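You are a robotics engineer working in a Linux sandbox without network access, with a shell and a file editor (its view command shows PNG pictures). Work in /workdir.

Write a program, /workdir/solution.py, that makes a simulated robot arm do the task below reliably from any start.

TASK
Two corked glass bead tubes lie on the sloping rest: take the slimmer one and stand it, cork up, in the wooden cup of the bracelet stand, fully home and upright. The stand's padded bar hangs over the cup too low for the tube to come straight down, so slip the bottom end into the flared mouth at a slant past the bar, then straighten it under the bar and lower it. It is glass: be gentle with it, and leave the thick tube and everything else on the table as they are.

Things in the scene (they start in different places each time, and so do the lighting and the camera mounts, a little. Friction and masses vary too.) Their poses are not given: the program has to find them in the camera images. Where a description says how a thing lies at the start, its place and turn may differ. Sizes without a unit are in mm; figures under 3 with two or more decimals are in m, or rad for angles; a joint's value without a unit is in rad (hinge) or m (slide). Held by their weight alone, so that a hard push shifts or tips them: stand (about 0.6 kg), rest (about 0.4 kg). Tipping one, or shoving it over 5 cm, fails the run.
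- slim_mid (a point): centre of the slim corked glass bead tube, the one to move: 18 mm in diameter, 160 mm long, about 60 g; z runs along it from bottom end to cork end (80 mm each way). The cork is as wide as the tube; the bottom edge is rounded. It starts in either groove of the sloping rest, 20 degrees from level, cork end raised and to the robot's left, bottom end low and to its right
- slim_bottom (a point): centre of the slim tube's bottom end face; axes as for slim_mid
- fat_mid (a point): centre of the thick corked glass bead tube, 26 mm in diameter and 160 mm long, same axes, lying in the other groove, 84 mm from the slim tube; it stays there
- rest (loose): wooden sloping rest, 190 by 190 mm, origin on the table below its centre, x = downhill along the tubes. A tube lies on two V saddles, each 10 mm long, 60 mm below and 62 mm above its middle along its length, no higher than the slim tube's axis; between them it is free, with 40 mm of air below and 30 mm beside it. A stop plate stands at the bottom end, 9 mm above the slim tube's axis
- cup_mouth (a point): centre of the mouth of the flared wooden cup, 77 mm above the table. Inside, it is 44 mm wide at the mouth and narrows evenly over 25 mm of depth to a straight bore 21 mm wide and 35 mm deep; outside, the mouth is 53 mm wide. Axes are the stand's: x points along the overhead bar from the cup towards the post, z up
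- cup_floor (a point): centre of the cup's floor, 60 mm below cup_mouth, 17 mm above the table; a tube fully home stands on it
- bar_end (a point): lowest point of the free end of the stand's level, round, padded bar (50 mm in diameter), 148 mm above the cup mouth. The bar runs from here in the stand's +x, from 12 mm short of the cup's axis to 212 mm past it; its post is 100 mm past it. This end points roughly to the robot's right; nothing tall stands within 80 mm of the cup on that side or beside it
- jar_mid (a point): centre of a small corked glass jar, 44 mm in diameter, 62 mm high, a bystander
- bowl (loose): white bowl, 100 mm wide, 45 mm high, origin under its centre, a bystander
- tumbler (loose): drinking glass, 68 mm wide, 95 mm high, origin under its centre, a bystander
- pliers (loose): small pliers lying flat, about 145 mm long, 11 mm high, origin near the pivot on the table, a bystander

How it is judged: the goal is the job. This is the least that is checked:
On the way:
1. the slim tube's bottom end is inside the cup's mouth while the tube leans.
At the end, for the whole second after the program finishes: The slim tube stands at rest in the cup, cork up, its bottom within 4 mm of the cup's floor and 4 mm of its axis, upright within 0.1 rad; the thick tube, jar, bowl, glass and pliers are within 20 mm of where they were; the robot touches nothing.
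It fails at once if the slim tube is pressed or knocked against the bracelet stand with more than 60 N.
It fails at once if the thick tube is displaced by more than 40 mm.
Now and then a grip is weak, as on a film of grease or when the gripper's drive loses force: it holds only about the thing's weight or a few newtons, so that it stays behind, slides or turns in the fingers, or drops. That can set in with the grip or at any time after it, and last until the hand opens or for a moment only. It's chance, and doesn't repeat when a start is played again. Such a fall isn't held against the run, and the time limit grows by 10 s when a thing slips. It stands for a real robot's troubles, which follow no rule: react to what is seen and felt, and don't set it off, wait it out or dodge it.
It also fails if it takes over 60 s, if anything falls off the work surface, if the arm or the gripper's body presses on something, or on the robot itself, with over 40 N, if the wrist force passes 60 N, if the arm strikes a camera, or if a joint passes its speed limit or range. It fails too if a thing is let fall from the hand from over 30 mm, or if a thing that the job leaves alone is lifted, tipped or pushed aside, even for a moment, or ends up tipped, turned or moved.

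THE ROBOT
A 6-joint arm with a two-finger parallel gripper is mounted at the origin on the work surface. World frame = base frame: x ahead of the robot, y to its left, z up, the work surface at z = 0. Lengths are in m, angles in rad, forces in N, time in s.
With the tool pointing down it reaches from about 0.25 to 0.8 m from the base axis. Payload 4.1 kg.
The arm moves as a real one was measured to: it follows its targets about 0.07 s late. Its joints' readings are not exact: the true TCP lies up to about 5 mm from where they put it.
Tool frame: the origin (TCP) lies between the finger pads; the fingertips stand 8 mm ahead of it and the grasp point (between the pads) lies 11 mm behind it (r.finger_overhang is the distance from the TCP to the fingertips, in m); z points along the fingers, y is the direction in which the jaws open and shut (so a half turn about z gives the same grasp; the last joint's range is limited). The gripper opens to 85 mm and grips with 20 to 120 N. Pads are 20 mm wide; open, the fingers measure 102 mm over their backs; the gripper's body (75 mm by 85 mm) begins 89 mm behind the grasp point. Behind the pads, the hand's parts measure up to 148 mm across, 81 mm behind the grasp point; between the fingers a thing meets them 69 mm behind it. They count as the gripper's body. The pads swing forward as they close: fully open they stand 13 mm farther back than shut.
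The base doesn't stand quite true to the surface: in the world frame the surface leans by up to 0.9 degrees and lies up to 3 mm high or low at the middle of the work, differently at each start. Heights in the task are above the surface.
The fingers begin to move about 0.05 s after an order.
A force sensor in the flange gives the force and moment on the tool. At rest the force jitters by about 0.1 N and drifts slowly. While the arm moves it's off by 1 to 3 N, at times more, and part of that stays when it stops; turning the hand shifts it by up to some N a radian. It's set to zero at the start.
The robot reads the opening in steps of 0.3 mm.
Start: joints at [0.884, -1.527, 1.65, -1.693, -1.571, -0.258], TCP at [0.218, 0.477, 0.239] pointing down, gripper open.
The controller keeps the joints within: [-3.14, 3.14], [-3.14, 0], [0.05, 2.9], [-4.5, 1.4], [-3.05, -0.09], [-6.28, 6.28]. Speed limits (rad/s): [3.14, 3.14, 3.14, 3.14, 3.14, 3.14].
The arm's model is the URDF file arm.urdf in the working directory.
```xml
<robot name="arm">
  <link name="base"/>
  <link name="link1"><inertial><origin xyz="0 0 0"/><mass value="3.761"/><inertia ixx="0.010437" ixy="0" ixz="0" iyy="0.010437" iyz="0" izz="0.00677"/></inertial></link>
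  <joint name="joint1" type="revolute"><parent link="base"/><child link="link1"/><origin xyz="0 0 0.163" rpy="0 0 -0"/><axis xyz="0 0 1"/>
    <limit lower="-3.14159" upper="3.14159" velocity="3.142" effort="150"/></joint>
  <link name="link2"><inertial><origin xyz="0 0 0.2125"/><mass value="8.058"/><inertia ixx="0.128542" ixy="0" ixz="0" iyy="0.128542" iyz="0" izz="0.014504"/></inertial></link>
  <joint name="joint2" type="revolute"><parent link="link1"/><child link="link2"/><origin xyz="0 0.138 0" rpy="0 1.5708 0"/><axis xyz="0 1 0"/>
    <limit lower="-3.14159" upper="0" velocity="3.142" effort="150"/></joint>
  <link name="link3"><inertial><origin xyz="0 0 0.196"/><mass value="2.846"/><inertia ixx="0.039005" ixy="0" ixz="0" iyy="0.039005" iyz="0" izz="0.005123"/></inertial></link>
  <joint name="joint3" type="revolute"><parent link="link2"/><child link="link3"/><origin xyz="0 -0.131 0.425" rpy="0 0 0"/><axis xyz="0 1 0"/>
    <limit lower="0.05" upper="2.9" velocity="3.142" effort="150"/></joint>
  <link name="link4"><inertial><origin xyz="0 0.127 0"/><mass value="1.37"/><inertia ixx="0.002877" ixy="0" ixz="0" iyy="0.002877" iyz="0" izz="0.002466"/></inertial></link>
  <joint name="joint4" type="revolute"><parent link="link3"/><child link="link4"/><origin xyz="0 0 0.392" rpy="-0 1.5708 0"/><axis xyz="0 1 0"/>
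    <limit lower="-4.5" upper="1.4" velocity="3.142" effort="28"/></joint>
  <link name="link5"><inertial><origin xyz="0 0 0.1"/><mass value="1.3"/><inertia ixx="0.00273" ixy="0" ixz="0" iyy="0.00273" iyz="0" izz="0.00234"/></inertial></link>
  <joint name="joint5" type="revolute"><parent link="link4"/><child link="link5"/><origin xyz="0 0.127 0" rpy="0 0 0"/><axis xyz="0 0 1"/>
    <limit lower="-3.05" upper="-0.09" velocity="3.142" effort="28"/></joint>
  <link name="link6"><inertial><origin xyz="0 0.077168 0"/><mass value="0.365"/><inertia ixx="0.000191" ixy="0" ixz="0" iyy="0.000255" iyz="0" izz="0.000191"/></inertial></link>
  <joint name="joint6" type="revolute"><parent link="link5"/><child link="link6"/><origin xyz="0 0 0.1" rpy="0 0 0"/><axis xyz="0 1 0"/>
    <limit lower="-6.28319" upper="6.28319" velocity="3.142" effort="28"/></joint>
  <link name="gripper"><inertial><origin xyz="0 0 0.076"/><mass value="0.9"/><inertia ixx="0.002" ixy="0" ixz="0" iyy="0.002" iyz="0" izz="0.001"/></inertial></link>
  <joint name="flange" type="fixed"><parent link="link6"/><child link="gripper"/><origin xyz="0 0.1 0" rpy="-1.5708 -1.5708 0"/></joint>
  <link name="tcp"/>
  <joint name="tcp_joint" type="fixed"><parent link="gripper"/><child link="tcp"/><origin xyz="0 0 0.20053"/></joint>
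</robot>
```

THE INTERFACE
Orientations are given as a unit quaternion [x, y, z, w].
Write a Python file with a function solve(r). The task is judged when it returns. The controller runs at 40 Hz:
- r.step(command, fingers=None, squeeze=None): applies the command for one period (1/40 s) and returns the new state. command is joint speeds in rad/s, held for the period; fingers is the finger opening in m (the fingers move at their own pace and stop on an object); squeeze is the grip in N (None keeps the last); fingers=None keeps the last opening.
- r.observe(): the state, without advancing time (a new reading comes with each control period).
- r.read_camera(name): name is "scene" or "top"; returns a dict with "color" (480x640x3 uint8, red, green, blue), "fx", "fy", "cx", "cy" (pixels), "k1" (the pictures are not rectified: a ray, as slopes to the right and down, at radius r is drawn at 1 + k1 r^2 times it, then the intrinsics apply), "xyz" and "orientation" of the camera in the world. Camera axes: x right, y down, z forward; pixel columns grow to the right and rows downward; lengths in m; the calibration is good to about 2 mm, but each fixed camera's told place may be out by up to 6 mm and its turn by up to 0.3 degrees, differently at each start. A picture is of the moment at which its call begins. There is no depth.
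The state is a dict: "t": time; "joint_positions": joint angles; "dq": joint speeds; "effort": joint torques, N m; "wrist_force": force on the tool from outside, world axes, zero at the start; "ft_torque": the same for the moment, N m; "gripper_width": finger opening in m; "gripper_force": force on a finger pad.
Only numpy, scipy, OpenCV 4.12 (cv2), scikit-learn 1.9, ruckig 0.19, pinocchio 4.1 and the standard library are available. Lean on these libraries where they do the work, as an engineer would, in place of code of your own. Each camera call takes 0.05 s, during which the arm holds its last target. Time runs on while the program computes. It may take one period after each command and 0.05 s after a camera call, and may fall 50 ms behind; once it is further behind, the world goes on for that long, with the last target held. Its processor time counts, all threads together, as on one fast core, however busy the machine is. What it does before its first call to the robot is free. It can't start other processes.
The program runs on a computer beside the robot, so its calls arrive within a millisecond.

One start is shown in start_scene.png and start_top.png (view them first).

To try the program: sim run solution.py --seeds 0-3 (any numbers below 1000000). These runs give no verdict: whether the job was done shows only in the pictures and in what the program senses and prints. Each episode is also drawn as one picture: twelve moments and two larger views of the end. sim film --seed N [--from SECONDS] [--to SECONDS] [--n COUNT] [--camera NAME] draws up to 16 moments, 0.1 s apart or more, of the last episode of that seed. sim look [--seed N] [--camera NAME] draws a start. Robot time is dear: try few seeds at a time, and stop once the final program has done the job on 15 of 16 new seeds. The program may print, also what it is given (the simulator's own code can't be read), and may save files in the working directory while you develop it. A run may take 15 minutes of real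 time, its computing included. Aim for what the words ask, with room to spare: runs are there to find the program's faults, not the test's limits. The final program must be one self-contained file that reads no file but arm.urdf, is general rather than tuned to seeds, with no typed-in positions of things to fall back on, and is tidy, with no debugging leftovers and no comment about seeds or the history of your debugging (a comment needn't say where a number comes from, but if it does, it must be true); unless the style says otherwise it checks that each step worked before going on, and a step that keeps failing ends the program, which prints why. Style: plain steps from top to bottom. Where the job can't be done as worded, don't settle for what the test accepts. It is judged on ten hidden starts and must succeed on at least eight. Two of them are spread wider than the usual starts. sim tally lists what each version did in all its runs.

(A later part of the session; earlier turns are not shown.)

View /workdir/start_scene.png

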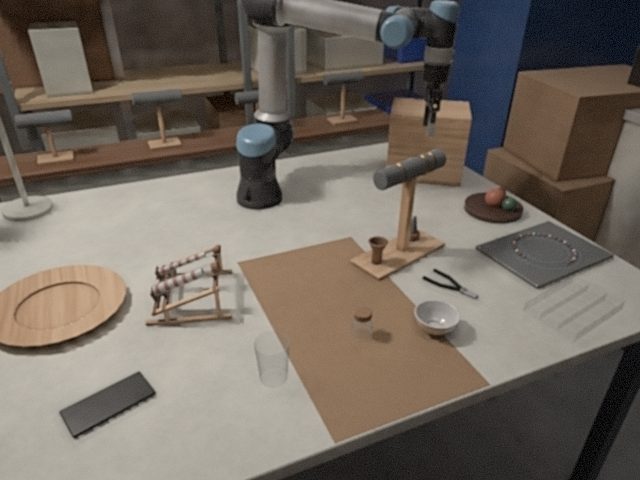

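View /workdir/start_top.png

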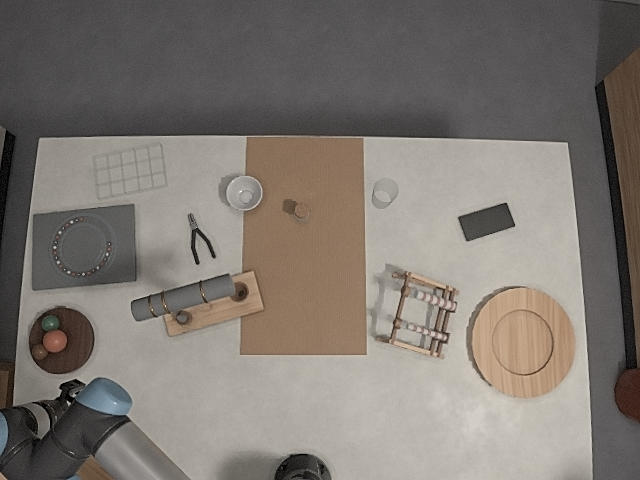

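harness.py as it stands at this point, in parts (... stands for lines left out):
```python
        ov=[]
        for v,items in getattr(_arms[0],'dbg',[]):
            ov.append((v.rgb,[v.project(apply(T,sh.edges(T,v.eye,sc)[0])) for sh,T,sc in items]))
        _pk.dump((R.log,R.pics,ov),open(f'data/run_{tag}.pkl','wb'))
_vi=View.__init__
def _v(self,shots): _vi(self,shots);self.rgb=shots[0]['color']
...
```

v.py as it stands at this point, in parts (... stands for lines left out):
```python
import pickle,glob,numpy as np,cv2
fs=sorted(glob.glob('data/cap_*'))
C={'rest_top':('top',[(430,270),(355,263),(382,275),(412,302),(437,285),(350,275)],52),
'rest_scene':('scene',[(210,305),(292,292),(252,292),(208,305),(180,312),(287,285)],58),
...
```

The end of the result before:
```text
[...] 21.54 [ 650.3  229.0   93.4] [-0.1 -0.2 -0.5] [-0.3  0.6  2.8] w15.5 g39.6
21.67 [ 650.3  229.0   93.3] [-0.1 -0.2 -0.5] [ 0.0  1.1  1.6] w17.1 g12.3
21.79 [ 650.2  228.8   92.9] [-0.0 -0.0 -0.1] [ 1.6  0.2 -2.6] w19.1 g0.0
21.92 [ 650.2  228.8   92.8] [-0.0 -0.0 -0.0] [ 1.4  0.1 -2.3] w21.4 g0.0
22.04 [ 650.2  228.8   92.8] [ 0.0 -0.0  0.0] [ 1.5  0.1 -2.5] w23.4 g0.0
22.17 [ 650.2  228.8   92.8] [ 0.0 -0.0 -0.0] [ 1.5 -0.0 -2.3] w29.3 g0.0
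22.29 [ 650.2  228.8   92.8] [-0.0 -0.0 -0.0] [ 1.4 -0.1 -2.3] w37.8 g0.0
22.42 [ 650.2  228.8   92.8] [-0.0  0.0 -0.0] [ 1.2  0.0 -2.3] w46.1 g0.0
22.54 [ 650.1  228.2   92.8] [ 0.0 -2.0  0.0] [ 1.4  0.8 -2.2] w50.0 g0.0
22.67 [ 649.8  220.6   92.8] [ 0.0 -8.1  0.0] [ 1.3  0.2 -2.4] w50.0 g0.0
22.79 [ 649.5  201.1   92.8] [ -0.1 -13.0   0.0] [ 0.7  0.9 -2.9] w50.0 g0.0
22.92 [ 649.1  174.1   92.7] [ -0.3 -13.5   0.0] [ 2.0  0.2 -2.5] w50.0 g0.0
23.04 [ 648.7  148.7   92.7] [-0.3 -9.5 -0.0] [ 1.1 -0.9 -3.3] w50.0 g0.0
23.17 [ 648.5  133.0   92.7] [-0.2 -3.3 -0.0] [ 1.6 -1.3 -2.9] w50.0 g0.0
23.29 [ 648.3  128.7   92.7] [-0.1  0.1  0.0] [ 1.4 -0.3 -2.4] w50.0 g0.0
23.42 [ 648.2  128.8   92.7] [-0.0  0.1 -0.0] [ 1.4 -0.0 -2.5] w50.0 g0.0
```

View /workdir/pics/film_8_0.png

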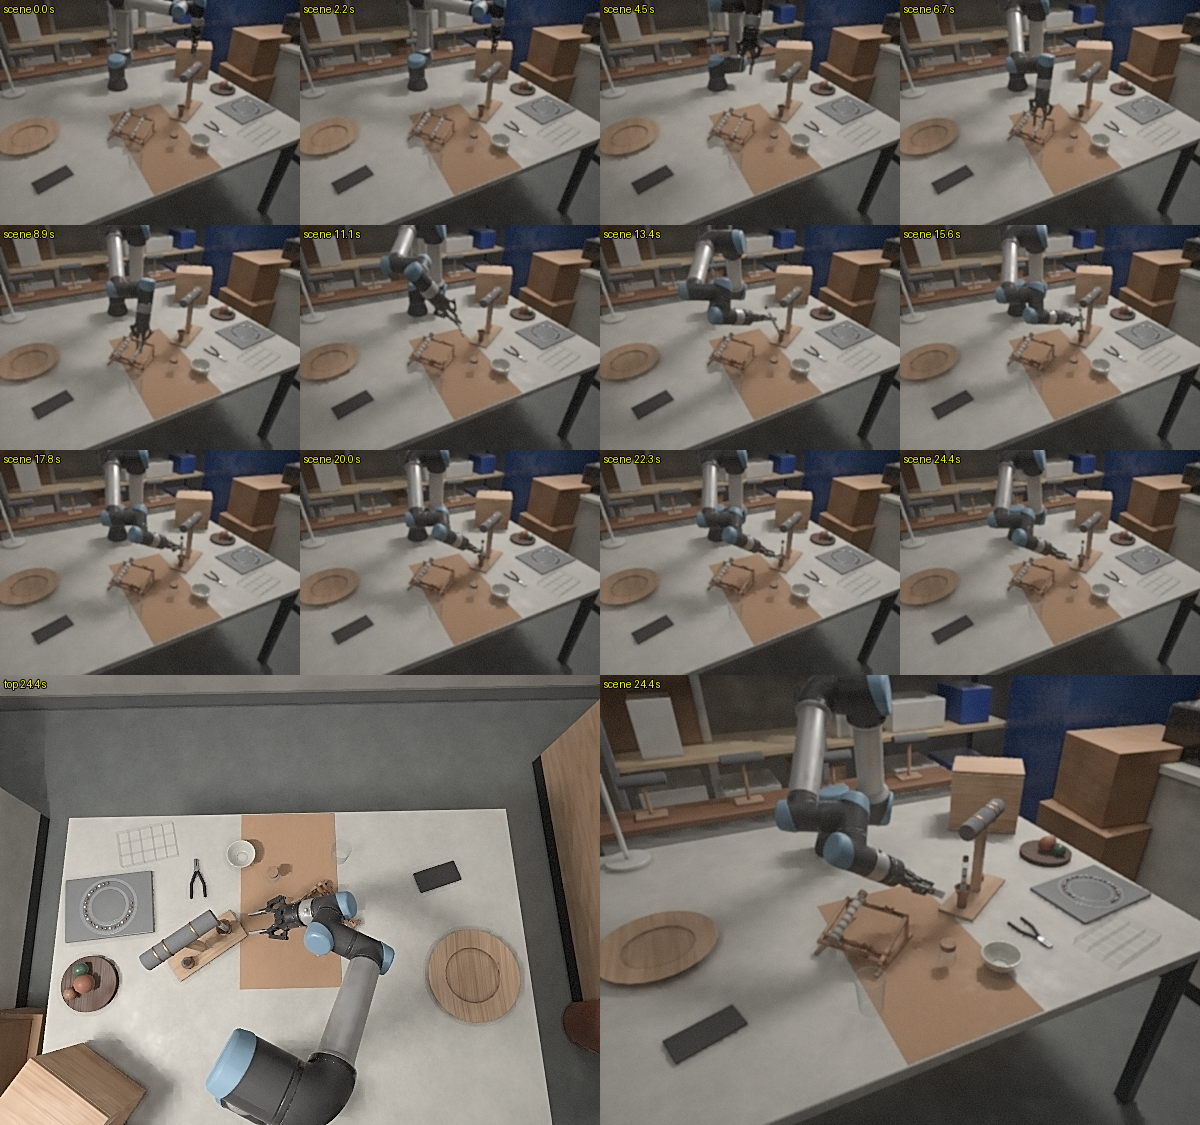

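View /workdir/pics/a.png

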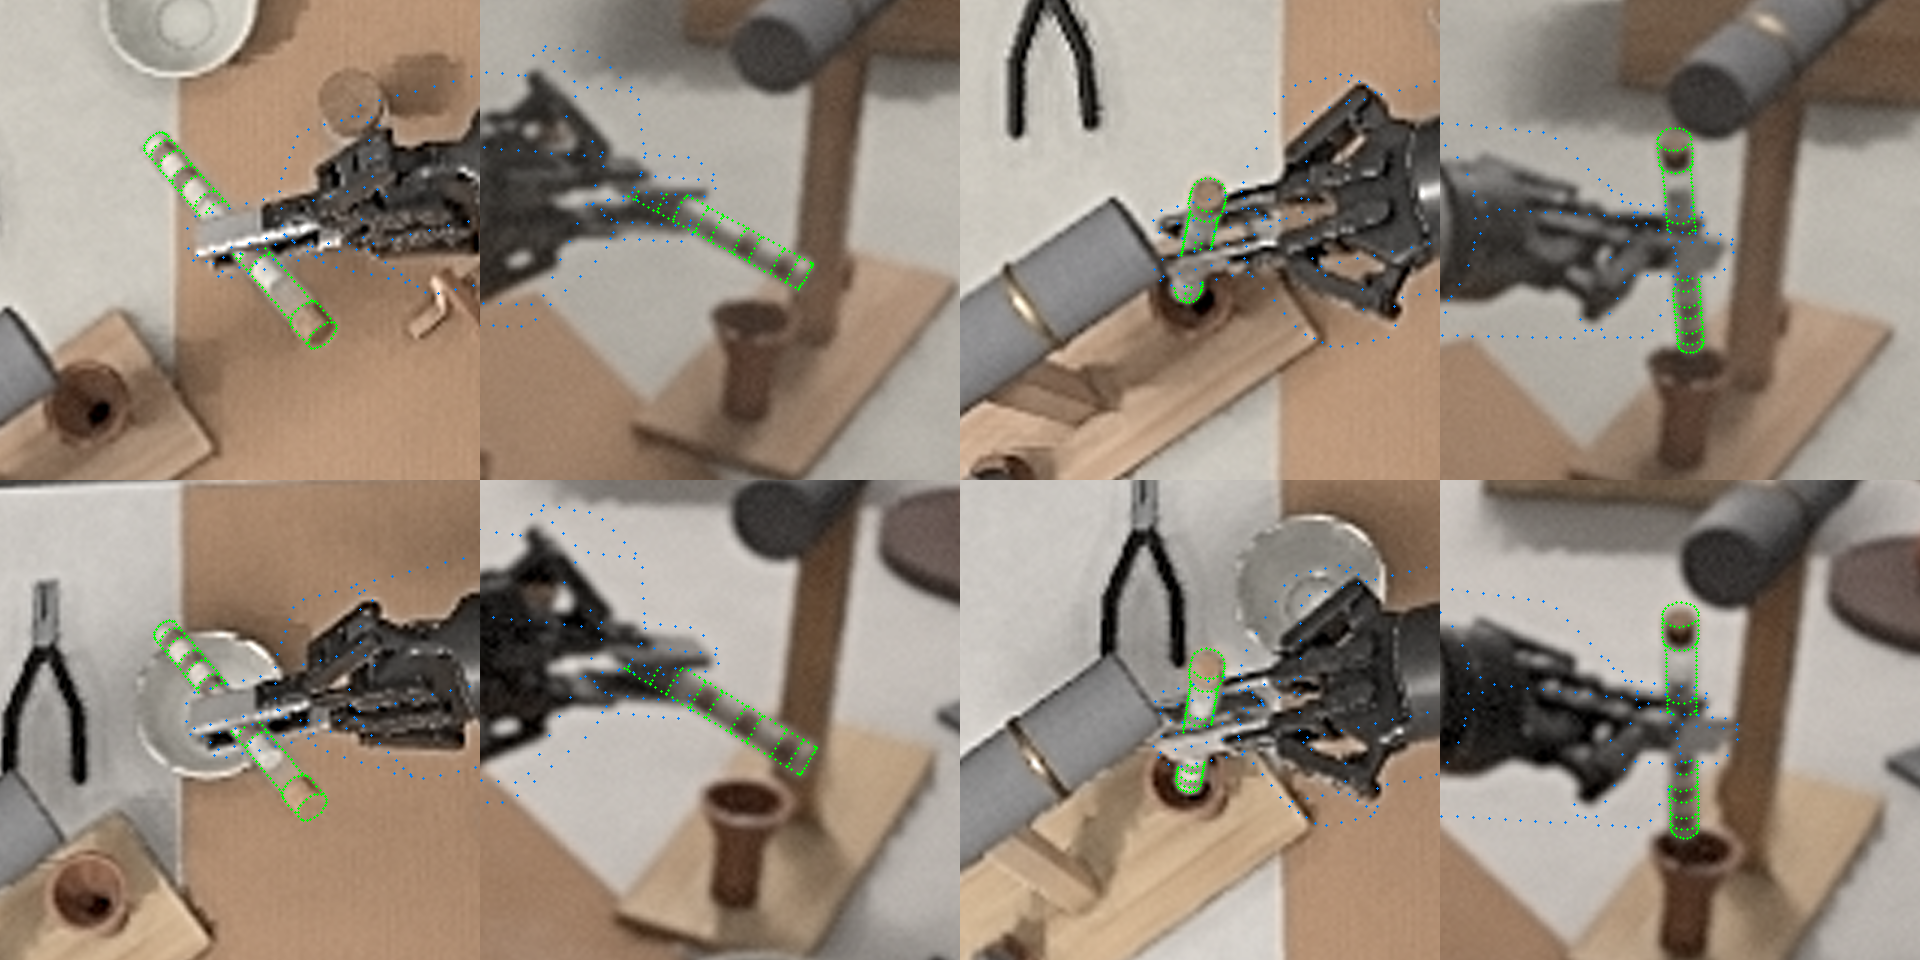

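```bash
cd /workdir; python3 - <<'E'
s=open('vis.py').read()
s=s.replace('''    def edges(self, T''','''    def clearance(self, T, points):
        """A lower bound on the distance from this shape, placed at T, to the points; negative if one is inside."""
        local = apply(np.linalg.inv(T), points)
        return min((planes[:, :3] @ local.T + planes[:, 3:]).max(0).min() for planes in self.planes)

    def edges(self, T''')
a=s.index("def hand_shape");b=s.index("TUBE = Shape")
s=s[:a]+'''def hand_shape(opening):
    """Envelope of the fingers, their links, the body and the wrist in the tool frame."""
    half = opening / MM / 2
    solids = [box([0, 0, -140], [75, 85, 120]), cone(-360, 60, -200, 45)]
    for side in (-1, 1):
        solids += [box([0, side * (half + 4.5), -22], [22, 9, 60]),
                   np.vstack([box([0, side * (half + 9), -52], [28, 18, 4]), box([0, side * 37, -105], [38, 74, 30])])]
    return Shape(solids, spacing=20 * MM)


'''+s[b:]
s=s.replace("HAND = hand_shape(18)\n","HAND, OPEN_HAND = hand_shape(TUBE_WIDTH), hand_shape(OPENING)\n")
s=s.replace("EMPTY_REST = {side: rest_shape(side, False) for side in (-1, 1)}\n","""EMPTY_REST = {side: rest_shape(side, False) for side in (-1, 1)}
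JAR = Shape([cone(0, 22, 50, 22), cone(50, 19, 62, 20)])
BOWL = Shape([cone(0, 28, 45, 50)])
TUMBLER = Shape([cone(0, 29, 95, 34)])
""")
s=s.replace("SQUEEZE = 40.0 ","OPENING = 52 * MM               # of the fingers, to take the tube\nSQUEEZE = 40.0 ").replace("LEAN = np.radians(18)","LEAN = np.radians(17)")
s='''"""Take the slim bead tube from the sloping rest and stand it in the cup under the bracelet stand's bar.

The rest, the stand and the tube are found by fitting edge models to both cameras' pictures.
The held tube is measured next to the cup, so that the errors of the cameras and of the arm
cancel. Touch centres the fingers on the tube and finds the cup's floor.
"""
import copy
'''+s
s=s.replace('''    def project(self, points):''','''    def changed_since(self, earlier):
        """This view with only the edges in regions that differ from the earlier view."""
        difference = self.image - earlier.image
        difference -= cv2.blur(difference, (41, 41))
        mask = cv2.dilate(np.uint8(np.linalg.norm(difference, axis=2) > 0.12), np.ones((7, 7)))[..., None]
        view = copy.copy(self)
        view.du, view.dv = self.du * mask, self.dv * mask
        return view

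    def project(self, points):''')
open('vis.py','w').write(s)

s=open('mot.py').read()
a=s.index("    def move(self");b=s.index("    def fingers(")
s=s[:a]+'''    def plan(self, goal, unwind):
        """Joint angles along the straight way to a tool pose; unwind keeps the last joint off its limits."""
        start = self.aim()
        turn = start[:3, :3].T @ goal[:3, :3]
        twist = np.arctan2(turn[1, 0] - turn[0, 1], turn[0, 0] + turn[1, 1])
        path, joints = between(start, goal @ pose(turn=-twist * Z)), [self.target]
        for s in KNOTS[1:]:
            joints.append(self.inverse(path(s), joints[-1]))
        if unwind and abs(joints[-1][5] + twist) > 4.2:
            twist -= 2 * np.pi * np.sign(joints[-1][5] + twist)
        return np.array(joints) + np.outer(KNOTS * twist, np.eye(6)[5])

    def move(self, goal, speed=0.4, unwind=False):
        """Go straight to a tool pose, braking on the way if the tube is lost or the hand is blocked."""
        joints = self.plan(goal, unwind)
        length = np.linalg.norm(goal[:3, 3] - self.aim()[:3, 3])
        swing = np.abs(np.diff(joints, axis=0)).max() / KNOTS[1]
        seconds = max(0.15, length / speed, np.sqrt(length / 0.3), swing / 1.1, np.sqrt(swing / 1.2))
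        curve, done, pace = CubicSpline(KNOTS, joints), 0.0, 1.0
        limit, blocked = np.linalg.norm(self.state["wrist_force"]) + 20, False
        while done < 1 and pace > 0:
            done = min(1.0, done + pace * DT / seconds)
            self.step(curve(ease(done)))
            blocked |= np.linalg.norm(self.state["wrist_force"]) > limit
            pace -= 0.1 * self.lost() + 0.5 * blocked
        self.check_hold()
        if blocked:
            raise StepFailed("the hand met something on its way")

    def advance(self, goal, speed):
        """Creep to a nearby pose. On touching something, go back to where that began and return True."""
        self.wait(0.1)
        zero, path = self.wait(0.1), between(self.aim(), goal)
        steps = int(np.linalg.norm(goal[:3, 3] - self.aim()[:3, 3]) / speed / DT) + 1
        for n in range(1, steps + 4):
            self.step(self.inverse(path(min(1, n / steps)), self.target))
            if (zero - self.state["wrist_force"]) @ goal[:3, 2] > 4.5:
                self.step(np.array(self.state["joint_positions"]))
                return True
        return False

'''+s[b:]
s=s.replace("def ease(f):","KNOTS = np.linspace(0, 1, 41)\n\n\ndef ease(f):")
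s=s.replace('''        self.holding = False

    def forward''','''        self.home = self.aim()
        self.holding = False

    def forward''')
s=s[:s.index("# ---------------------------------------------------------------- finding things")]
open('mot.py','w').write(s)
E
cat > task.py <<'E'
# ---------------------------------------------------------------- finding things

class Scene:
    """Where the rest and the stand are, and each camera's offset at those places."""

    def __init__(self, views):
        self.views = views
        turns = np.radians(np.arange(-80, 81, 4))
        starts = candidates(views[0], FULL_REST[1], [pose(turn=(a - np.pi / 2) * Z) for a in turns], 3)
        fits = [(*settle(views, FULL_REST[side], T), side) for T in starts for side in (-1, 1)]
        self.rest, self.rest_shifts, rest_scores, self.side = max(fits, key=lambda f: f[2].sum())
        starts = candidates(views[0], STAND, [pose(turn=(a + np.pi / 2) * Z) for a in turns], 4)
        fits = [settle(views, STAND, T) for T in starts]
        self.stand, self.shifts, stand_scores = max(fits, key=lambda f: f[2].sum())
        print('scene', rest_scores, max(f[2].sum() for f in fits), stand_scores, self.side, self.rest[:3,3], self.stand[:3,3], self.stand[:2,0])  #D
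        if rest_scores.min() < 0.25 or stand_scores.min() < 0.3:
            raise StepFailed("the rest or the stand wasn't found in the pictures")
        self.up = unit(self.stand[:3, 2] + self.rest[:3, 2])
        self.mouth = frame(apply(self.stand, MOUTH_HEIGHT * Z), self.up, self.stand[:3, 1])

        # The hand's bearing from the bar's direction leaves the scene camera a side view of the tube.
        sight = -apply(np.linalg.inv(self.mouth), views[1].eye)
        self.bearing = np.clip(np.arctan2(sight[1], sight[0]) - np.radians(52), -np.radians(45), np.radians(45))

    def in_cup(self, depth, lean):
        """Tube pose with its bottom end on the cup's axis, depth below the mouth, leaning away from the bar."""
        return self.mouth @ pose(-depth * Z, -lean * Y) @ pose(HALF_TUBE * Z, self.bearing * Z)

    def seating(self, tube):
        """Depth of the tube's bottom end below the mouth, its distance from the cup's axis, and the tube's lean."""
        local = np.linalg.inv(self.mouth) @ tube
        bottom = apply(local, -HALF_TUBE * Z)
        return -bottom[2], np.linalg.norm(bottom[:2]), np.arccos(min(1.0, local[2, 2]))

    def height(self, point):
        """Height of a point above the table."""
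        return (point - (self.rest[:3, 3] + self.stand[:3, 3]) / 2) @ self.up

    @functools.cached_property
    def fixtures(self):
        """Points on the stand, the rest and the thick tube."""
        return np.vstack([apply(self.stand, STAND.rows[:, :3]), apply(self.rest, EMPTY_REST[self.side].rows[::2, :3])])

    @functools.cached_property
    def obstacles(self):
        """Points on the fixtures and on the taller bystanders."""
        points = [self.fixtures]
        for shape in (JAR, BOWL, TUMBLER):
            starts = [T for T in candidates(self.views[0], shape, [np.eye(4)], 12, 12, [0])
                      if shape.clearance(T, self.fixtures) > -5 * MM]
            fits = [settle(self.views, shape, T) for T in starts[:5]]
            if fits:
                points.append(apply(max(fits, key=lambda f: f[2].sum())[0], shape.rows[:, :3]))
        return np.vstack(points)


def fit_tube(scene, views, T, shifts, spread, things):
    """Fit a free tube near T, behind the (shape, pose) things. Returns its pose and each camera's score."""
    def place(shift):
        return lambda p: pose(shift) @ T @ pose(p[:3] - HALF_TUBE * Z, [p[3], p[4], 0]) @ pose(HALF_TUBE * Z)

    sightings = [(view, place(shift), [(shape, pose(shift) @ at) for shape, at in things])
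                 for view, shift in zip(views, shifts)]
    p, scores = fit(TUBE, sightings, np.zeros(5), np.zeros(5), np.array(spread))
    return place(np.zeros(3))(p), scores


def find_in_cup(scene, views):
    """The best match for a tube standing or leaning in the cup, and its score in the scene view."""
    things, found = [(STAND, scene.stand)], []
    for lean in grid(*2 * [np.arange(-0.48, 0.49, 0.06)]):
        angle = np.linalg.norm(lean)
        if angle < 0.5:
            # The more the tube leans, the sooner it jams in the bore.
            depths = np.arange(min(CUP_DEPTH, 27 * MM + 3.5 * MM / (angle + 1e-6)), 20 * MM, -2 * MM)
            T = scene.mouth @ pose(turn=[*lean, 0]) @ pose(HALF_TUBE * Z)
            scores = sum(weight * scan(view, TUBE, pose(shift) @ T, np.outer(-depths, scene.up),
                                       [(STAND, pose(shift + depths[0] * scene.up) @ scene.stand)])
                         for weight, view, shift in zip((0.3, 1), views, scene.shifts))
            found.append((scores.max() - 0.1 * angle, pose(-depths[scores.argmax()] * scene.up) @ T))
    start = max(found, key=lambda f: f[0])[1]
    tube, scores = fit_tube(scene, views, start, scene.shifts, [MM, MM, 3 * MM, 0.05, 0.05], things)
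    return tube, scores[1]


def find_lying(scene, views):
    """The best match for a tube lying in its groove or wherever it fell, and its score."""
    things = [(STAND, scene.stand), (EMPTY_REST[scene.side], scene.rest)]
    thick = (scene.rest @ groove(-scene.side))[:3, 3]
    starts = [(scene.rest @ groove(scene.side), scene.rest_shifts)]
    level = [pose(TUBE_WIDTH / 2 * Z, a * Z) @ pose(turn=np.pi / 2 * Y) for a in np.radians(np.arange(0, 360, 5))]
    for T in candidates(views[0].changed_since(scene.views[0]), TUBE, level, 6, turns=[0]):
        near_rest = np.linalg.norm(T[:3, 3] - scene.rest[:3, 3]) < np.linalg.norm(T[:3, 3] - scene.stand[:3, 3])
        shifts = scene.rest_shifts if near_rest else scene.shifts

        # The top view leaves the height and the slope open, and the bands repeat along the tube.
        sight, found = unit(views[0].eye - T[:3, 3]), []
        for slope in np.arange(-0.75, 0.76, 0.125):
            axis = unit(T[:3, 2] + np.tan(slope) * sight)
            tilted = frame(T[:3, 3] - shifts[0], axis, T[:3, 1])
            heights = np.arange(abs(axis[2]) * HALF_TUBE - 8 * MM, 0.11, 4 * MM)
            offsets = grid(heights, np.arange(-24, 25, 6) * MM) @ [sight, axis]
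            scores = sum(scan(view, TUBE, pose(shift) @ tilted, offsets, samples=80) for view, shift in zip(views, shifts))
            found.append((scores.max(), pose(offsets[scores.argmax()]) @ tilted))
        starts.append((max(found, key=lambda f: f[0])[1], shifts))
    fits = [fit_tube(scene, views, T, shifts, [0.01, 0.01, 0.01, 0.1, 0.1], things) for T, shifts in starts
            if np.linalg.norm(T[:3, 3] - thick) > 25 * MM]
    tube, scores = max(fits, key=lambda f: f[1].sum())
    return tube, scores.mean()


class Grip:
    """The tube's pose in the hand, and how far the cameras see the hand from where its joints put it."""

    def __init__(self, tube, tcp):
        local = np.linalg.inv(tcp) @ tube
        axis = local[:3, 2] * [1, 0, 1]
        self.tube = frame(local[:3, 3] * [1, 0, 1], axis, np.cross(axis, Z))
        self.offset = np.zeros(3)
        self.looks = []

    def tube_pose(self, tcp):
        return pose(self.offset) @ tcp @ self.tube

    def tcp_for(self, tube):
        return pose(-self.offset) @ tube @ np.linalg.inv(self.tube)

    def screens(self, scene, tcp, k):
        shift = pose(scene.shifts[k])
        return [(HAND, shift @ pose(self.offset) @ tcp), (STAND, shift @ scene.stand)]

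    def search(self, scene, look, turns, slides):
        """The best match for the tube turned and slid between the pads, as (tube in hand, offset)."""
        views, tcp = look
        sideways = [0.0] if self.looks else np.arange(-9, 10, 3) * MM
        moves, found = grid(np.arange(-12, 13, 3) * MM, sideways, slides), []
        for turn in turns:
            tube = pose(-8 * MM * Z, turn * Y) @ pose(8 * MM * Z) @ self.tube
            T = pose(self.offset) @ tcp @ tube
            scores = sum(scan(view, TUBE, pose(scene.shifts[k]) @ T, moves @ T[:3, :3].T, samples=80)
                         for k, view in enumerate(views))
            move = moves[scores.argmax()]
            found.append((scores.max(), tube @ pose(move * [1, 0, 1]), self.offset + move[1] * T[:3, 1]))
        return max(found, key=lambda f: f[0])[1:]

    def refine(self, scene, looks, tube, offset):
        """Fit to (views, tcp) looks, favouring the last. Returns its score, the tube in hand and the offset."""
        def place(k, tcp, earlier):
            return lambda p: (pose(scene.shifts[k] + p[:3] + earlier * p[8:]) @ tcp
                              @ tube @ pose(p[3:6], [p[6], p[7], 0]))

        sightings = [(view, place(k, tcp, n < len(looks) - 1), self.screens(scene, tcp, k))
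                     for n, (views, tcp) in enumerate(looks) for k, view in enumerate(views)]
        spread = np.array([0.004] * 3 + [0.008, 0.0005, 0.008, 0.005, 0.05] + [0.0005] * 3)
        p, scores = fit(TUBE, sightings, np.r_[offset, np.zeros(8)], np.r_[self.offset, np.zeros(8)], spread)
        return scores[-2:].mean(), tube @ pose(p[3:6], [p[6], p[7], 0]), p[:3]

    def measure(self, scene, views, tcp):
        """Update the grip from new views. Returns True if the tube has slipped since the last ones."""
        look, ends = (views, tcp), np.outer([-1, 1], HALF_TUBE * Z)
        start = (self.tube, self.offset) if self.looks else self.search(scene, look, [0], np.arange(-12, 13, 3) * MM)
        looks = self.looks[:2] + [look]
        held = self.refine(scene, looks, *start)
        start = self.search(scene, look, np.arange(-0.96, 0.97, 0.08), np.arange(-72, 73, 4) * MM)
        moved = self.refine(scene, [look], *start)
        gap = np.abs(np.subtract(*[apply(pose(offset) @ tcp @ tube, ends) for _, tube, offset in (held, moved)])).max()
        slipped = moved[0] > held[0] + 0.03 and gap > 2 * MM
        print('measure %.2f %.2f gap %.1f' % (held[0], moved[0], gap * 1000), slipped, held[2] * 1000, (moved if slipped else held)[1][:3, 3] * 1000, (moved if slipped else held)[1][:3, 2])  #D
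        if max(held[0], moved[0]) < 0.17:
            raise StepFailed("the tube wasn't seen in the hand")
        _, self.tube, self.offset = moved if slipped else held
        self.looks = [look] if slipped else looks
        return slipped


# ---------------------------------------------------------------- taking the tube

def at_height(T, height):
    return pose((height - T[2, 3]) * Z) @ T


def backed_off(T, distance):
    return T @ pose(-distance * Z)


def grasp_pose(tube, toward, pitch=PITCH, along=14 * MM):
    """Tool pose on the tube, `along` it from its middle, reaching in the given direction and pitched to its bottom."""
    axis = tube[:3, 2]
    across = unit(np.cross(axis, toward))
    forward = np.cos(pitch) * np.cross(across, axis) - np.sin(pitch) * axis
    return frame(tube[:3, 3] + along * axis + 9 * MM * forward, forward, across)


def clear_grasp(scene, tube):
    """The grasp on a fallen tube that keeps the hand clear of the things around it."""
    found = []
    for along, pitch, roll in grid(np.array([14, 30, 45, -10, -35]) * MM, np.radians([30, 10, -15]), [0, -0.3, 0.3]):
        grasp = grasp_pose(tube, pose(turn=roll * tube[:3, 2])[:3, :3] @ -Z, pitch, along)
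        room = min(OPEN_HAND.clearance(backed_off(grasp, d), scene.obstacles) for d in (0.012, 0.06))
        cost = 0.08 * abs(along - 14 * MM) + 0.01 * abs(pitch - np.radians(30)) + 0.02 * abs(roll)
        found.append((min(room, 12 * MM) - cost if room > 0 else -1, grasp))
    merit, grasp = max(found, key=lambda f: f[0])
    if merit == -1:
        raise StepFailed("the tube lies where the hand can't take it without pushing something")
    return grasp


def reach(arm, grasp, distance):
    """Bring the open hand over everything and down to a distance short of the grasp. Returns the grasp."""
    if grasp[:3, 1] @ arm.aim()[:3, 1] < 0:
        grasp = grasp @ pose(turn=np.pi * Z)
    arm.step(fingers=OPENING)
    arm.move(at_height(arm.aim(), TRAVEL_HEIGHT))
    arm.move(at_height(backed_off(grasp, 0.13), TRAVEL_HEIGHT), 0.55, unwind=True)
    if grasp[2, 2] > -0.7:
        arm.move(backed_off(grasp, 0.13))
    arm.move(backed_off(grasp, distance), 0.2)
    return grasp


def close_on_tube(arm):
    """Close slowly until one pad touches the tube, move the hand so that the tube is midway, and grip."""
    arm.wait(0.2)
    zero, across = arm.wait(0.2), arm.aim()[:3, 1]
    order, push = arm.state["gripper_width"], 0.0
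    while order > TUBE_WIDTH - MM and abs(push) < 0.4:
        order -= 0.7 * MM
        arm.step(fingers=order)
        push = 0.5 * push + 0.5 * (arm.state["wrist_force"] - zero) @ across
    gap = (arm.state["gripper_width"] - TUBE_WIDTH) / 2
    if abs(push) >= 0.4 and gap > 0.5 * MM:
        arm.step(fingers=arm.state["gripper_width"])
        arm.move(pose(np.sign(push) * gap * across) @ arm.aim())
    arm.fingers(TUBE_WIDTH - 4 * MM, 0.4)
    arm.step(fingers=0.0)
    arm.wait(0.25)
    print('centre %.1f gap %.1f width %.1f force %.1f' % (push, gap * 1000, arm.state["gripper_width"] * 1000, arm.state["gripper_force"]), arm.state["wrist_force"] - zero)  #D
    if not -6 * MM < arm.state["gripper_width"] - TUBE_WIDTH < 3 * MM:
        raise StepFailed(f"the fingers closed to {arm.state['gripper_width'] / MM:.0f} mm, not on the slim tube")
    if arm.state["gripper_force"] < SQUEEZE / 4:
        raise StepFailed("the fingers press too weakly on the tube")
    arm.holding = True


def take_lying(arm, scene, tube):
    """Take the tube from its groove, or from where it fell, and lift it."""
    in_groove = np.linalg.norm(tube[:3, 3] - (scene.rest @ groove(scene.side))[:3, 3]) < 8 * MM
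    grasp = reach(arm, grasp_pose(tube, -Z) if in_groove else clear_grasp(scene, tube), 40 * MM)
    if arm.advance(grasp, 0.035 if in_groove else 0.018):
        print('touch', (np.linalg.inv(grasp) @ arm.aim())[2, 3])  #D
        # The pads swing forward as they close, so they need room above what they touched.
        arm.move(backed_off(arm.aim(), 4.5 * MM))
    grip = Grip(tube, arm.aim())
    close_on_tube(arm)
    arm.move(pose(25 * MM * Z) @ arm.aim(), 0.05)
    arm.move(at_height(backed_off(arm.aim(), 0.08), CARRY_HEIGHT), 0.15)
    return grip


def take_standing(arm, scene, tube):
    """Take hold of the tube where it stands or leans in the cup."""
    grasp = reach(arm, grasp_pose(tube, scene.in_cup(0, 0)[:3, 0], along=25 * MM), 40 * MM)
    if arm.advance(grasp, 0.035):
        raise StepFailed("the fingers met something on their way to the tube")
    close_on_tube(arm)
    grip = Grip(tube, grasp)
    grip.offset = grasp[:3, 3] - arm.aim()[:3, 3]
    return grip


def lay_down(arm, scene, grip):
    """Lower the tube onto a free part of the table, to be taken afresh."""
    pitch = -np.arcsin(grip.tube[2, 2])
    slope = np.sign(pitch) * np.clip(abs(pitch) - np.radians(55), 0, np.radians(15))
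    found = []
    for x, y, turn in grid(np.arange(0.34, 0.55, 0.05), np.arange(-0.25, 0.26, 0.05), np.radians([-90, 90])):
        tube = pose([x, y, TUBE_WIDTH / 2 + HALF_TUBE * abs(slope)], turn * Z) @ pose(turn=(np.pi / 2 - slope) * Y)
        tube[2, 3] -= scene.height(np.array([x, y, 0]))
        room = min(TUBE.clearance(tube, scene.obstacles), OPEN_HAND.clearance(grip.tcp_for(tube), scene.obstacles))
        found.append((min(room, 0.08) + 0.05 * (x - abs(y)) + 0.003 * turn, grip.tcp_for(tube)))
    goal = max(found, key=lambda f: f[0])[1]
    arm.move(at_height(goal, CARRY_HEIGHT), 0.25, unwind=True)
    arm.move(pose(25 * MM * Z) @ goal, 0.2)
    if not arm.advance(pose(-8 * MM * Z) @ goal, 0.015):
        print("The table wasn't felt under the tube.")


def let_go(arm):
    """Open the fingers gently and draw the hand back."""
    arm.holding = False
    if arm.state["gripper_width"] < 36 * MM:
        arm.fingers(24 * MM, 0.5)
        arm.fingers(38 * MM, 0.25)
    if arm.aim()[2, 3] < CARRY_HEIGHT - 0.01:
        arm.move(backed_off(arm.aim(), 0.12), 0.13)


# ---------------------------------------------------------------- standing it in the cup

def before_stand(scene, grip):
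    """Tool pose, turned as for entering the cup, where the tube can swing round clear of the stand."""
    T = grip.tcp_for(scene.in_cup(HOVER_DEPTH, LEAN))
    T[:3, 3] = scene.mouth[:3, 3] - 0.125 * scene.in_cup(0, 0)[:3, 0]
    return at_height(T, CARRY_HEIGHT)


def grip_will_do(scene, grip):
    """Whether the hand stays clear of the stand and the rest while it puts the tube home with this grip."""
    stages = [(HOVER_DEPTH, LEAN), (ENTRY_DEPTH, LEAN), (PIVOT_DEPTH, 0), (CUP_DEPTH, 0)]
    room = min(HAND.clearance(pose(grip.offset) @ grip.tcp_for(scene.in_cup(*s)), scene.fixtures) for s in stages)
    print('room %.1f' % (room * 1000))  #D
    return room > 2 * MM and -grip.tube[2, 2] > np.sin(np.radians(18))


def bring_to_cup(arm, scene, grip):
    """Show the tube side-on to both cameras, then hold it aslant over the cup's mouth and measure it again."""
    rolled = [before_stand(scene, grip) @ pose(turn=side * np.pi / 2 * Z) for side in (-1, 1)]
    arm.move(min(rolled, key=lambda T: grip.tube_pose(T)[:3, 2] @ T[:3, 3]), 0.22, unwind=True)
    grip.measure(scene, arm.look(), arm.tcp())
    if grip_will_do(scene, grip):
        arm.move(before_stand(scene, grip))
        grip.measure(scene, arm.look(), arm.tcp())
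    for _ in range(3):
        if not grip_will_do(scene, grip):
            break
        arm.move(grip.tcp_for(scene.in_cup(HOVER_DEPTH, LEAN)), 0.12)
        if not grip.measure(scene, arm.look(), arm.tcp()):
            return
    away = arm.aim()
    away[:3, 3] = before_stand(scene, grip)[:3, 3]
    arm.move(away, 0.12)
    lay_down(arm, scene, grip)
    raise StepFailed("the tube shifted too far in the fingers")


def feel_to(arm, grip, goal, seconds, profile=ease):
    """Move the tube to a pose, turning it about its bottom end and giving way to side forces.

    Returns False if a contact stops it.
    """
    arm.wait(0.1)
    zero, force, steps = arm.wait(0.1), np.zeros(3), int(seconds / DT) + 1
    to_bottom = pose(-HALF_TUBE * Z)
    path = between(grip.tube_pose(arm.aim()) @ to_bottom, goal @ to_bottom)
    for n in range(1, steps + 1):
        arm.step(arm.inverse(grip.tcp_for(path(profile(n / steps)) @ pose(HALF_TUBE * Z)), arm.target))
        arm.check_hold()
        force = 0.4 * force + 0.6 * (arm.state["wrist_force"] - zero)
        side = np.linalg.norm(force[:2])
        if force[2] > 3.5 or np.linalg.norm(force) > 7:
            print('contact', force, n, steps)  #D
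            arm.step(np.array(arm.state["joint_positions"]))
            return False
        if side > 2:
            grip.offset[:2] -= force[:2] / side * min(side - 2, 3) * 0.1 * MM
    return True


def seat(arm, scene, grip):
    """With the bottom end in the mouth, straighten the tube under the bar and lower it to the floor."""
    for _ in range(4):
        grip.measure(scene, arm.look(), arm.tcp())
        depth, aside, lean = scene.seating(grip.tube_pose(arm.tcp()))
        print('seat', depth, aside, lean)  #D
        if aside > 20 * MM:
            raise StepFailed("the tube's bottom end missed the cup")
        if depth > CUP_DEPTH - 4 * MM and lean < 0.04:
            return
        if depth < ENTRY_DEPTH - 3 * MM:
            feel_to(arm, grip, scene.in_cup(ENTRY_DEPTH, lean), 1.0)
            continue
        if not feel_to(arm, grip, scene.in_cup(max(depth - 2 * MM, PIVOT_DEPTH), 0), 0.4 + 3 * lean):
            continue
        if depth < CUP_DEPTH - 6 * MM and not feel_to(arm, grip, scene.in_cup(CUP_DEPTH - 6 * MM, 0), 1.6):
            continue
        stopped = not feel_to(arm, grip, scene.in_cup(CUP_DEPTH + 4 * MM, 0), 2.0, profile=lambda f: f)
        print('floor', scene.seating(grip.tube_pose(arm.tcp()))[0])  #D
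        if stopped and scene.seating(grip.tube_pose(arm.tcp()))[0] > CUP_DEPTH - 4 * MM:
            return
    raise StepFailed("the tube wouldn't go down to the cup's floor")


def is_home(scene, tube):
    depth, aside, lean = scene.seating(tube)
    print('home? %.1f %.1f %.3f' % (depth * 1000, aside * 1000, lean))  #D
    return depth > CUP_DEPTH - 6 * MM and aside < 4 * MM and lean < 0.07


def find_again(arm, scene):
    """Move the arm out of the cameras' way and look for the tube. Returns its pose and whether it's in the cup."""
    arm.move(at_height(arm.aim(), TRAVEL_HEIGHT))
    arm.move(at_height(arm.home, TRAVEL_HEIGHT), 0.55, unwind=True)
    views = arm.look()
    (standing, standing_score), (lying, lying_score) = find_in_cup(scene, views), find_lying(scene, views)
    print('find', standing_score, lying_score, lying[:3, 3], lying[:3, 2], arm.state['t'])  #D
    if max(standing_score, lying_score) < 0.2:
        raise StepFailed("the slim tube is nowhere to be seen")
    return (standing, True) if standing_score > lying_score else (lying, False)


def solve(r):
    arm, scene = Arm(r), None
    for _ in range(4):
        try:
            # 1. Find the rest, the stand and the slim tube.
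            if scene is None:
                scene = Scene(arm.look(3))
                tube, standing = scene.rest @ groove(scene.side), False
            else:
                let_go(arm)
                tube, standing = find_again(arm, scene)
                if standing and is_home(scene, tube):
                    print("The slim tube stands in the cup.")
                    return

            # 2. Take the tube and slip its bottom end into the mouth at a slant.
            if standing:
                grip = take_standing(arm, scene, tube)
            else:
                grip = take_lying(arm, scene, tube)
                bring_to_cup(arm, scene, grip)
                feel_to(arm, grip, scene.in_cup(ENTRY_DEPTH, 0.85 * LEAN), 1.2)

            # 3. Straighten it, lower it and let go.
            seat(arm, scene, grip)
            let_go(arm)

            # 4. See that it stands.
            tube, score = find_in_cup(scene, arm.look())
            print('final', score)  #D
            if score < 0.2 or not is_home(scene, tube):
                raise StepFailed("the tube isn't seen upright and home in the cup")
            print("The slim tube stands in the cup.")
            return
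        except StepFailed as failure:
            print(f"Step failed at {arm.state['t']:.1f} s: {failure}.")
    print("Giving up: the steps keep failing.")
E
python3 - <<'E'
s=open('/workdir/vis.py').read()
s=s.replace('''def candidates(view, shape, places, count, step=6 * MM):
    """The best matches of the shape in the top view, each of the places being slid all over the work area."""
''','''def candidates(view, shape, places, count, peaks=4, turns=(-0.026, 0, 0.026)):
    """The best matches of the shape in the top view, each of the places being slid all over the work area.

    The highest peaks of each place compete; the best of them are polished with the small turns.
    """
    step = 6 * MM
''').replace("np.argpartition(-total, 4, axis=None)[:4]","np.argpartition(-total, peaks, axis=None)[:peaks]").replace("for turn in np.radians([-1.5, 0, 1.5]):","for turn in turns:")
s=s.replace("TRAVEL_HEIGHT = 0.34","""HOVER_DEPTH = -16 * MM          # depths of the tube's bottom end below the mouth: before it enters,
ENTRY_DEPTH = 19 * MM           # when it begins to straighten,
PIVOT_DEPTH = 23 * MM           # and when it is upright under the bar
TRAVEL_HEIGHT = 0.34""")
open('/workdir/vis.py','w').write(s)
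E
sed -i 's/fit_tube(scene, views/fit_tube(views/' task.py
cat > mk.sh <<'E'
cat vis.py mot.py task.py > lib.py; cat lib.py harness.py > dev.py; grep -v '#D$' lib.py > solution.py
E
sh mk.sh
cat > t2.py <<'E'
from solution import *
import pickle,sys,time,itertools,glob
from dbg import *
np.set_printoptions(precision=3,suppress=True,linewidth=200)
def load(tag):
    L,P,_=pickle.load(open(f'data/run_{tag}.pkl','rb'))
    class R: observe=lambda s:L[0][0]
    arm=Arm(R());out=[]
    for i,g in itertools.groupby(P,key=lambda x:x[0]):
        g=list(g);V=[View([c for _,m,c in g if m==n]) for n in('top','scene')]
        V[0].rgb=g[0][2]['color'];V[1].rgb=g[-1][2]['color']
        out.append((V,arm.forward(L[i][0]['joint_positions'])))
    return out
if __name__=='__main__':
  for tag in ('57871','30794'):
    K=load(tag);sc=Scene(K[0][0]);t=time.time();T,s=find_in_cup(sc,K[-1][0]);print(sc.seating(T),s,time.time()-t, 'empty',find_in_cup(sc,K[0][0])[1])
    t=time.time();print(find_lying(sc,K[0][0])[1],find_lying(sc,K[-1][0])[1],time.time()-t)
  ims=[]
  for f in sorted(glob.glob('data/cap_*')):
    d=pickle.load(open(f,'rb'));V=[View(d[n][:3]) for n in('top','scene')];sc=Scene(V);t=time.time();o=sc.obstacles;print(time.time()-t,len(o))
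    im=d['top'][0]['color'][...,::-1].copy()
    for u in V[0].project(o[len(sc.fixtures):]).astype(int): im[u[1],u[0]]=(0,255,0)
    ims.append(im)
  sheet(ims,'a',3)
E
OMP_NUM_THREADS=1 python3 t2.py
```

View /workdir/pics/a.png

```bash
cd /workdir; sim run dev.py --seeds 2-5
```

```text
(np.float64(0.05690544839172526), np.float64(8.830829736888678e-05), np.float64(0.012029415800351682)) 0.3604448017869787 0.331937313079834 empty 0.15196204102386035
0.39205557920821354 0.21222762161516007 1.4673974514007568
(np.float64(0.057272555856736185), np.float64(6.106446621669152e-05), np.float64(0.008030557283979828)) 0.3713690051572631 0.3322007656097412 empty 0.12867330401693666
0.4100948814711366 0.2424977813856607 1.3642816543579102
0.4158041477203369 4522
0.42498302459716797 4522
0.41106390953063965 4522
0.4243791103363037 4522
0.40384864807128906 4522
0.42472195625305176 4522
```

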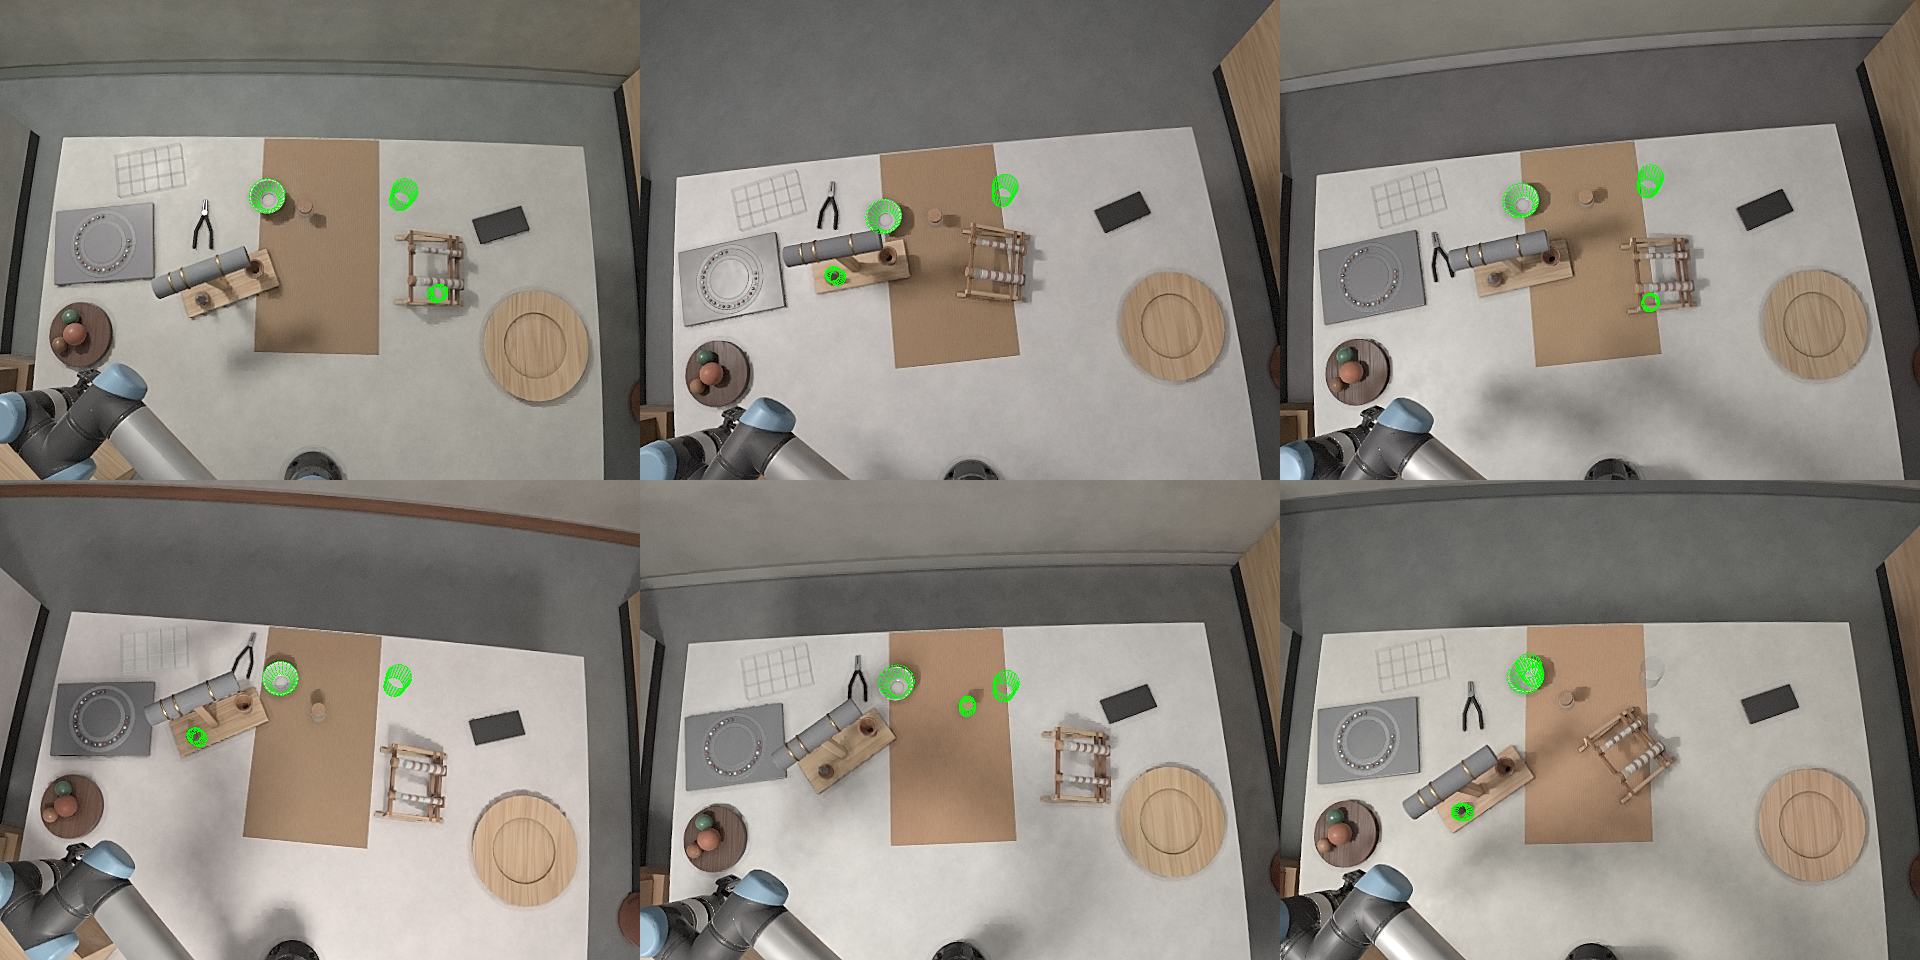

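```text
seed 2: ran (30.08 s, 4.16 s of it while the program computed)
  peaks (forces smoothed over 0.04 s; joint_speed as a share of its limit): {'wrist_N': 4.47, 'joint_speed': 0.65}
  printed:
    scene [0.462 0.435] 1.1627259881473249 [0.626 0.537] 1 [ 0.586 -0.126 -0.001] [0.629 0.157 0.002] [-0.087  0.996]
    centre 0.7 gap 0.5 width 15.1 force 39.1 [-0.07  -0.373  1.702]
    measure 0.39 0.39 gap 0.0 False [ 0.278 -0.088 -0.057] [-12.558  -0.001  -1.304] [ 0.814  0.001 -0.581]
    room 12.5
    measure 0.36 0.36 gap 0.6 False [1.529 0.118 0.35 ] [-11.21   -0.119  -1.474] [ 0.815  0.004 -0.58 ]
    room 11.2
    measure 0.40 0.41 gap 0.7 False [1.46  0.222 0.413] [-11.199  -0.25   -1.247] [ 0.817  0.007 -0.577]
    measure 0.40 0.40 gap 0.6 False [1.823 0.415 0.503] [-10.974  -0.318  -1.43 ] [ 0.815  0.007 -0.579]
    seat 0.018631737049165903 0.00037501579983294323 0.2551584480569663
    contact [-1.102 -0.633  4.606] 37 81
    floor 0.05808680883601902
    final 0.345188686616586
    home? 58.6 0.1 0.007
    The slim tube stands in the cup.
    tag 49167 t 28.3917
seed 3: ran (30.79 s, 4.12 s of it while the program computed)
  peaks (forces smoothed over 0.04 s; joint_speed as a share of its limit): {'wrist_N': 4.34, 'joint_speed': 0.65}
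  printed:
    scene [0.467 0.444] 1.155898010436776 [0.592 0.564] 1 [ 0.563 -0.31  -0.003] [ 0.551  0.164 -0.001] [-0.368  0.93 ]
    centre 0.7 gap 3.5 width 17.1 force 10.6 [-0.314 -0.5    0.814]
    measure 0.29 0.35 gap 6.8 True [-0.248 -2.106 -6.176] [-7.2   -0.004 -3.19 ] [ 0.781  0.001 -0.625]
    room 8.8
    measure 0.29 0.25 gap 42.2 False [-0.283 -0.18   0.241] [-7.419 -0.011 -3.565] [ 0.785  0.005 -0.619]
    room 8.2
    measure 0.36 0.35 gap 1.5 False [-0.717 -0.224  0.452] [-7.803  0.007 -3.768] [ 0.785  0.01  -0.62 ]
    measure 0.35 0.35 gap 1.4 False [-0.705 -0.249  0.425] [-7.708  0.03  -3.451] [ 0.78   0.012 -0.625]
    seat 0.018982292731415093 0.0008206796556609489 0.2591486134648016
    contact [-0.354 -1.013  3.836] 26 81
    floor 0.05681476732079693
    final 0.3720718898048623
    home? 58.1 0.4 0.004
    The slim tube stands in the cup.
    tag 32034 t 29.125
seed 4: ran (28.53 s, 4.03 s of it while the program computed)
  peaks (forces smoothed over 0.04 s; joint_speed as a share of its limit): {'wrist_N': 4.86, 'joint_speed': 0.65}
  printed:
    scene [0.451 0.464] 1.0331467225967117 [0.506 0.527] -1 [ 0.506 -0.277  0.001] [0.681 0.2   0.003] [-0.484  0.875]
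    centre -0.4 gap 16.7 width 15.5 force 38.8 [-0.215 -0.161  3.087]
    measure 0.34 0.28 gap 17.4 False [-0.238 -0.249 -0.491] [-5.88  -0.009 -4.614] [ 0.822  0.    -0.569]
    room 6.7
    measure 0.38 0.34 gap 17.4 False [-6.29  -0.354  0.654] [-11.974  -0.17   -4.718] [ 0.821  0.002 -0.571]
    room 11.3
    measure 0.37 0.37 gap 1.0 False [-8.316 -0.523  1.037] [-14.046  -0.239  -5.138] [ 0.822  0.002 -0.569]
    measure 0.41 0.35 gap 20.6 False [-8.47  -0.651  1.133] [-14.254  -0.275  -4.726] [ 0.82   0.002 -0.573]
    seat 0.019244639642940292 0.000563185092662139 0.2558714120729546
    contact [-0.55   0.358  4.405] 43 81
    floor 0.05874946374833126
    final 0.37579639942029147
    home? 58.4 0.1 0.012
    The slim tube stands in the cup.
    tag 09947 t 26.8417
seed 5: ran (29.76 s, 3.93 s of it while the program computed)
  peaks (forces smoothed over 0.04 s; joint_speed as a share of its limit): {'wrist_N': 4.53, 'joint_speed': 0.65}
  printed:
    scene [0.466 0.47 ] 1.0926697623429462 [0.524 0.569] 1 [ 0.539 -0.19  -0.002] [0.614 0.093 0.001] [-0.127  0.992]
    centre 0.5 gap 5.8 width 15.1 force 39.5 [-0.332  0.546  2.251]
    measure 0.32 0.32 gap 0.1 False [-0.12  -1.83  -5.834] [-5.452 -0.095 -4.354] [ 0.817  0.001 -0.576]
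    room 7.0
    measure 0.32 0.36 gap 4.8 True [-1.99  -1.818 -5.126] [-1.572 -0.151 -5.725] [ 0.817 -0.001 -0.576]
    room 5.3
    measure 0.43 0.43 gap 0.5 False [-4.459 -1.943 -5.778] [-1.687 -0.16  -5.423] [ 0.823 -0.002 -0.568]
    measure 0.39 0.37 gap 2.2 False [-4.422 -1.869 -5.558] [-1.623 -0.16  -5.75 ] [ 0.822 -0.004 -0.569]
    seat 0.018619165053654546 0.0002117345768769149 0.25363639526157883
    contact [-1.135 -0.089  3.752] 30 81
    floor 0.05729633021888253
    final 0.40734300224085374
    home? 58.4 0.1 0.011
    The slim tube stands in the cup.
    tag 91871 t 28.0417
seed 2 drawn, picture: /workdir/pics/film_12_2.png
seed 3 drawn, picture: /workdir/pics/film_12_3.png
seed 4 drawn, picture: /workdir/pics/film_12_4.png
seed 5 drawn, picture: /workdir/pics/film_12_5.png
4 run
```

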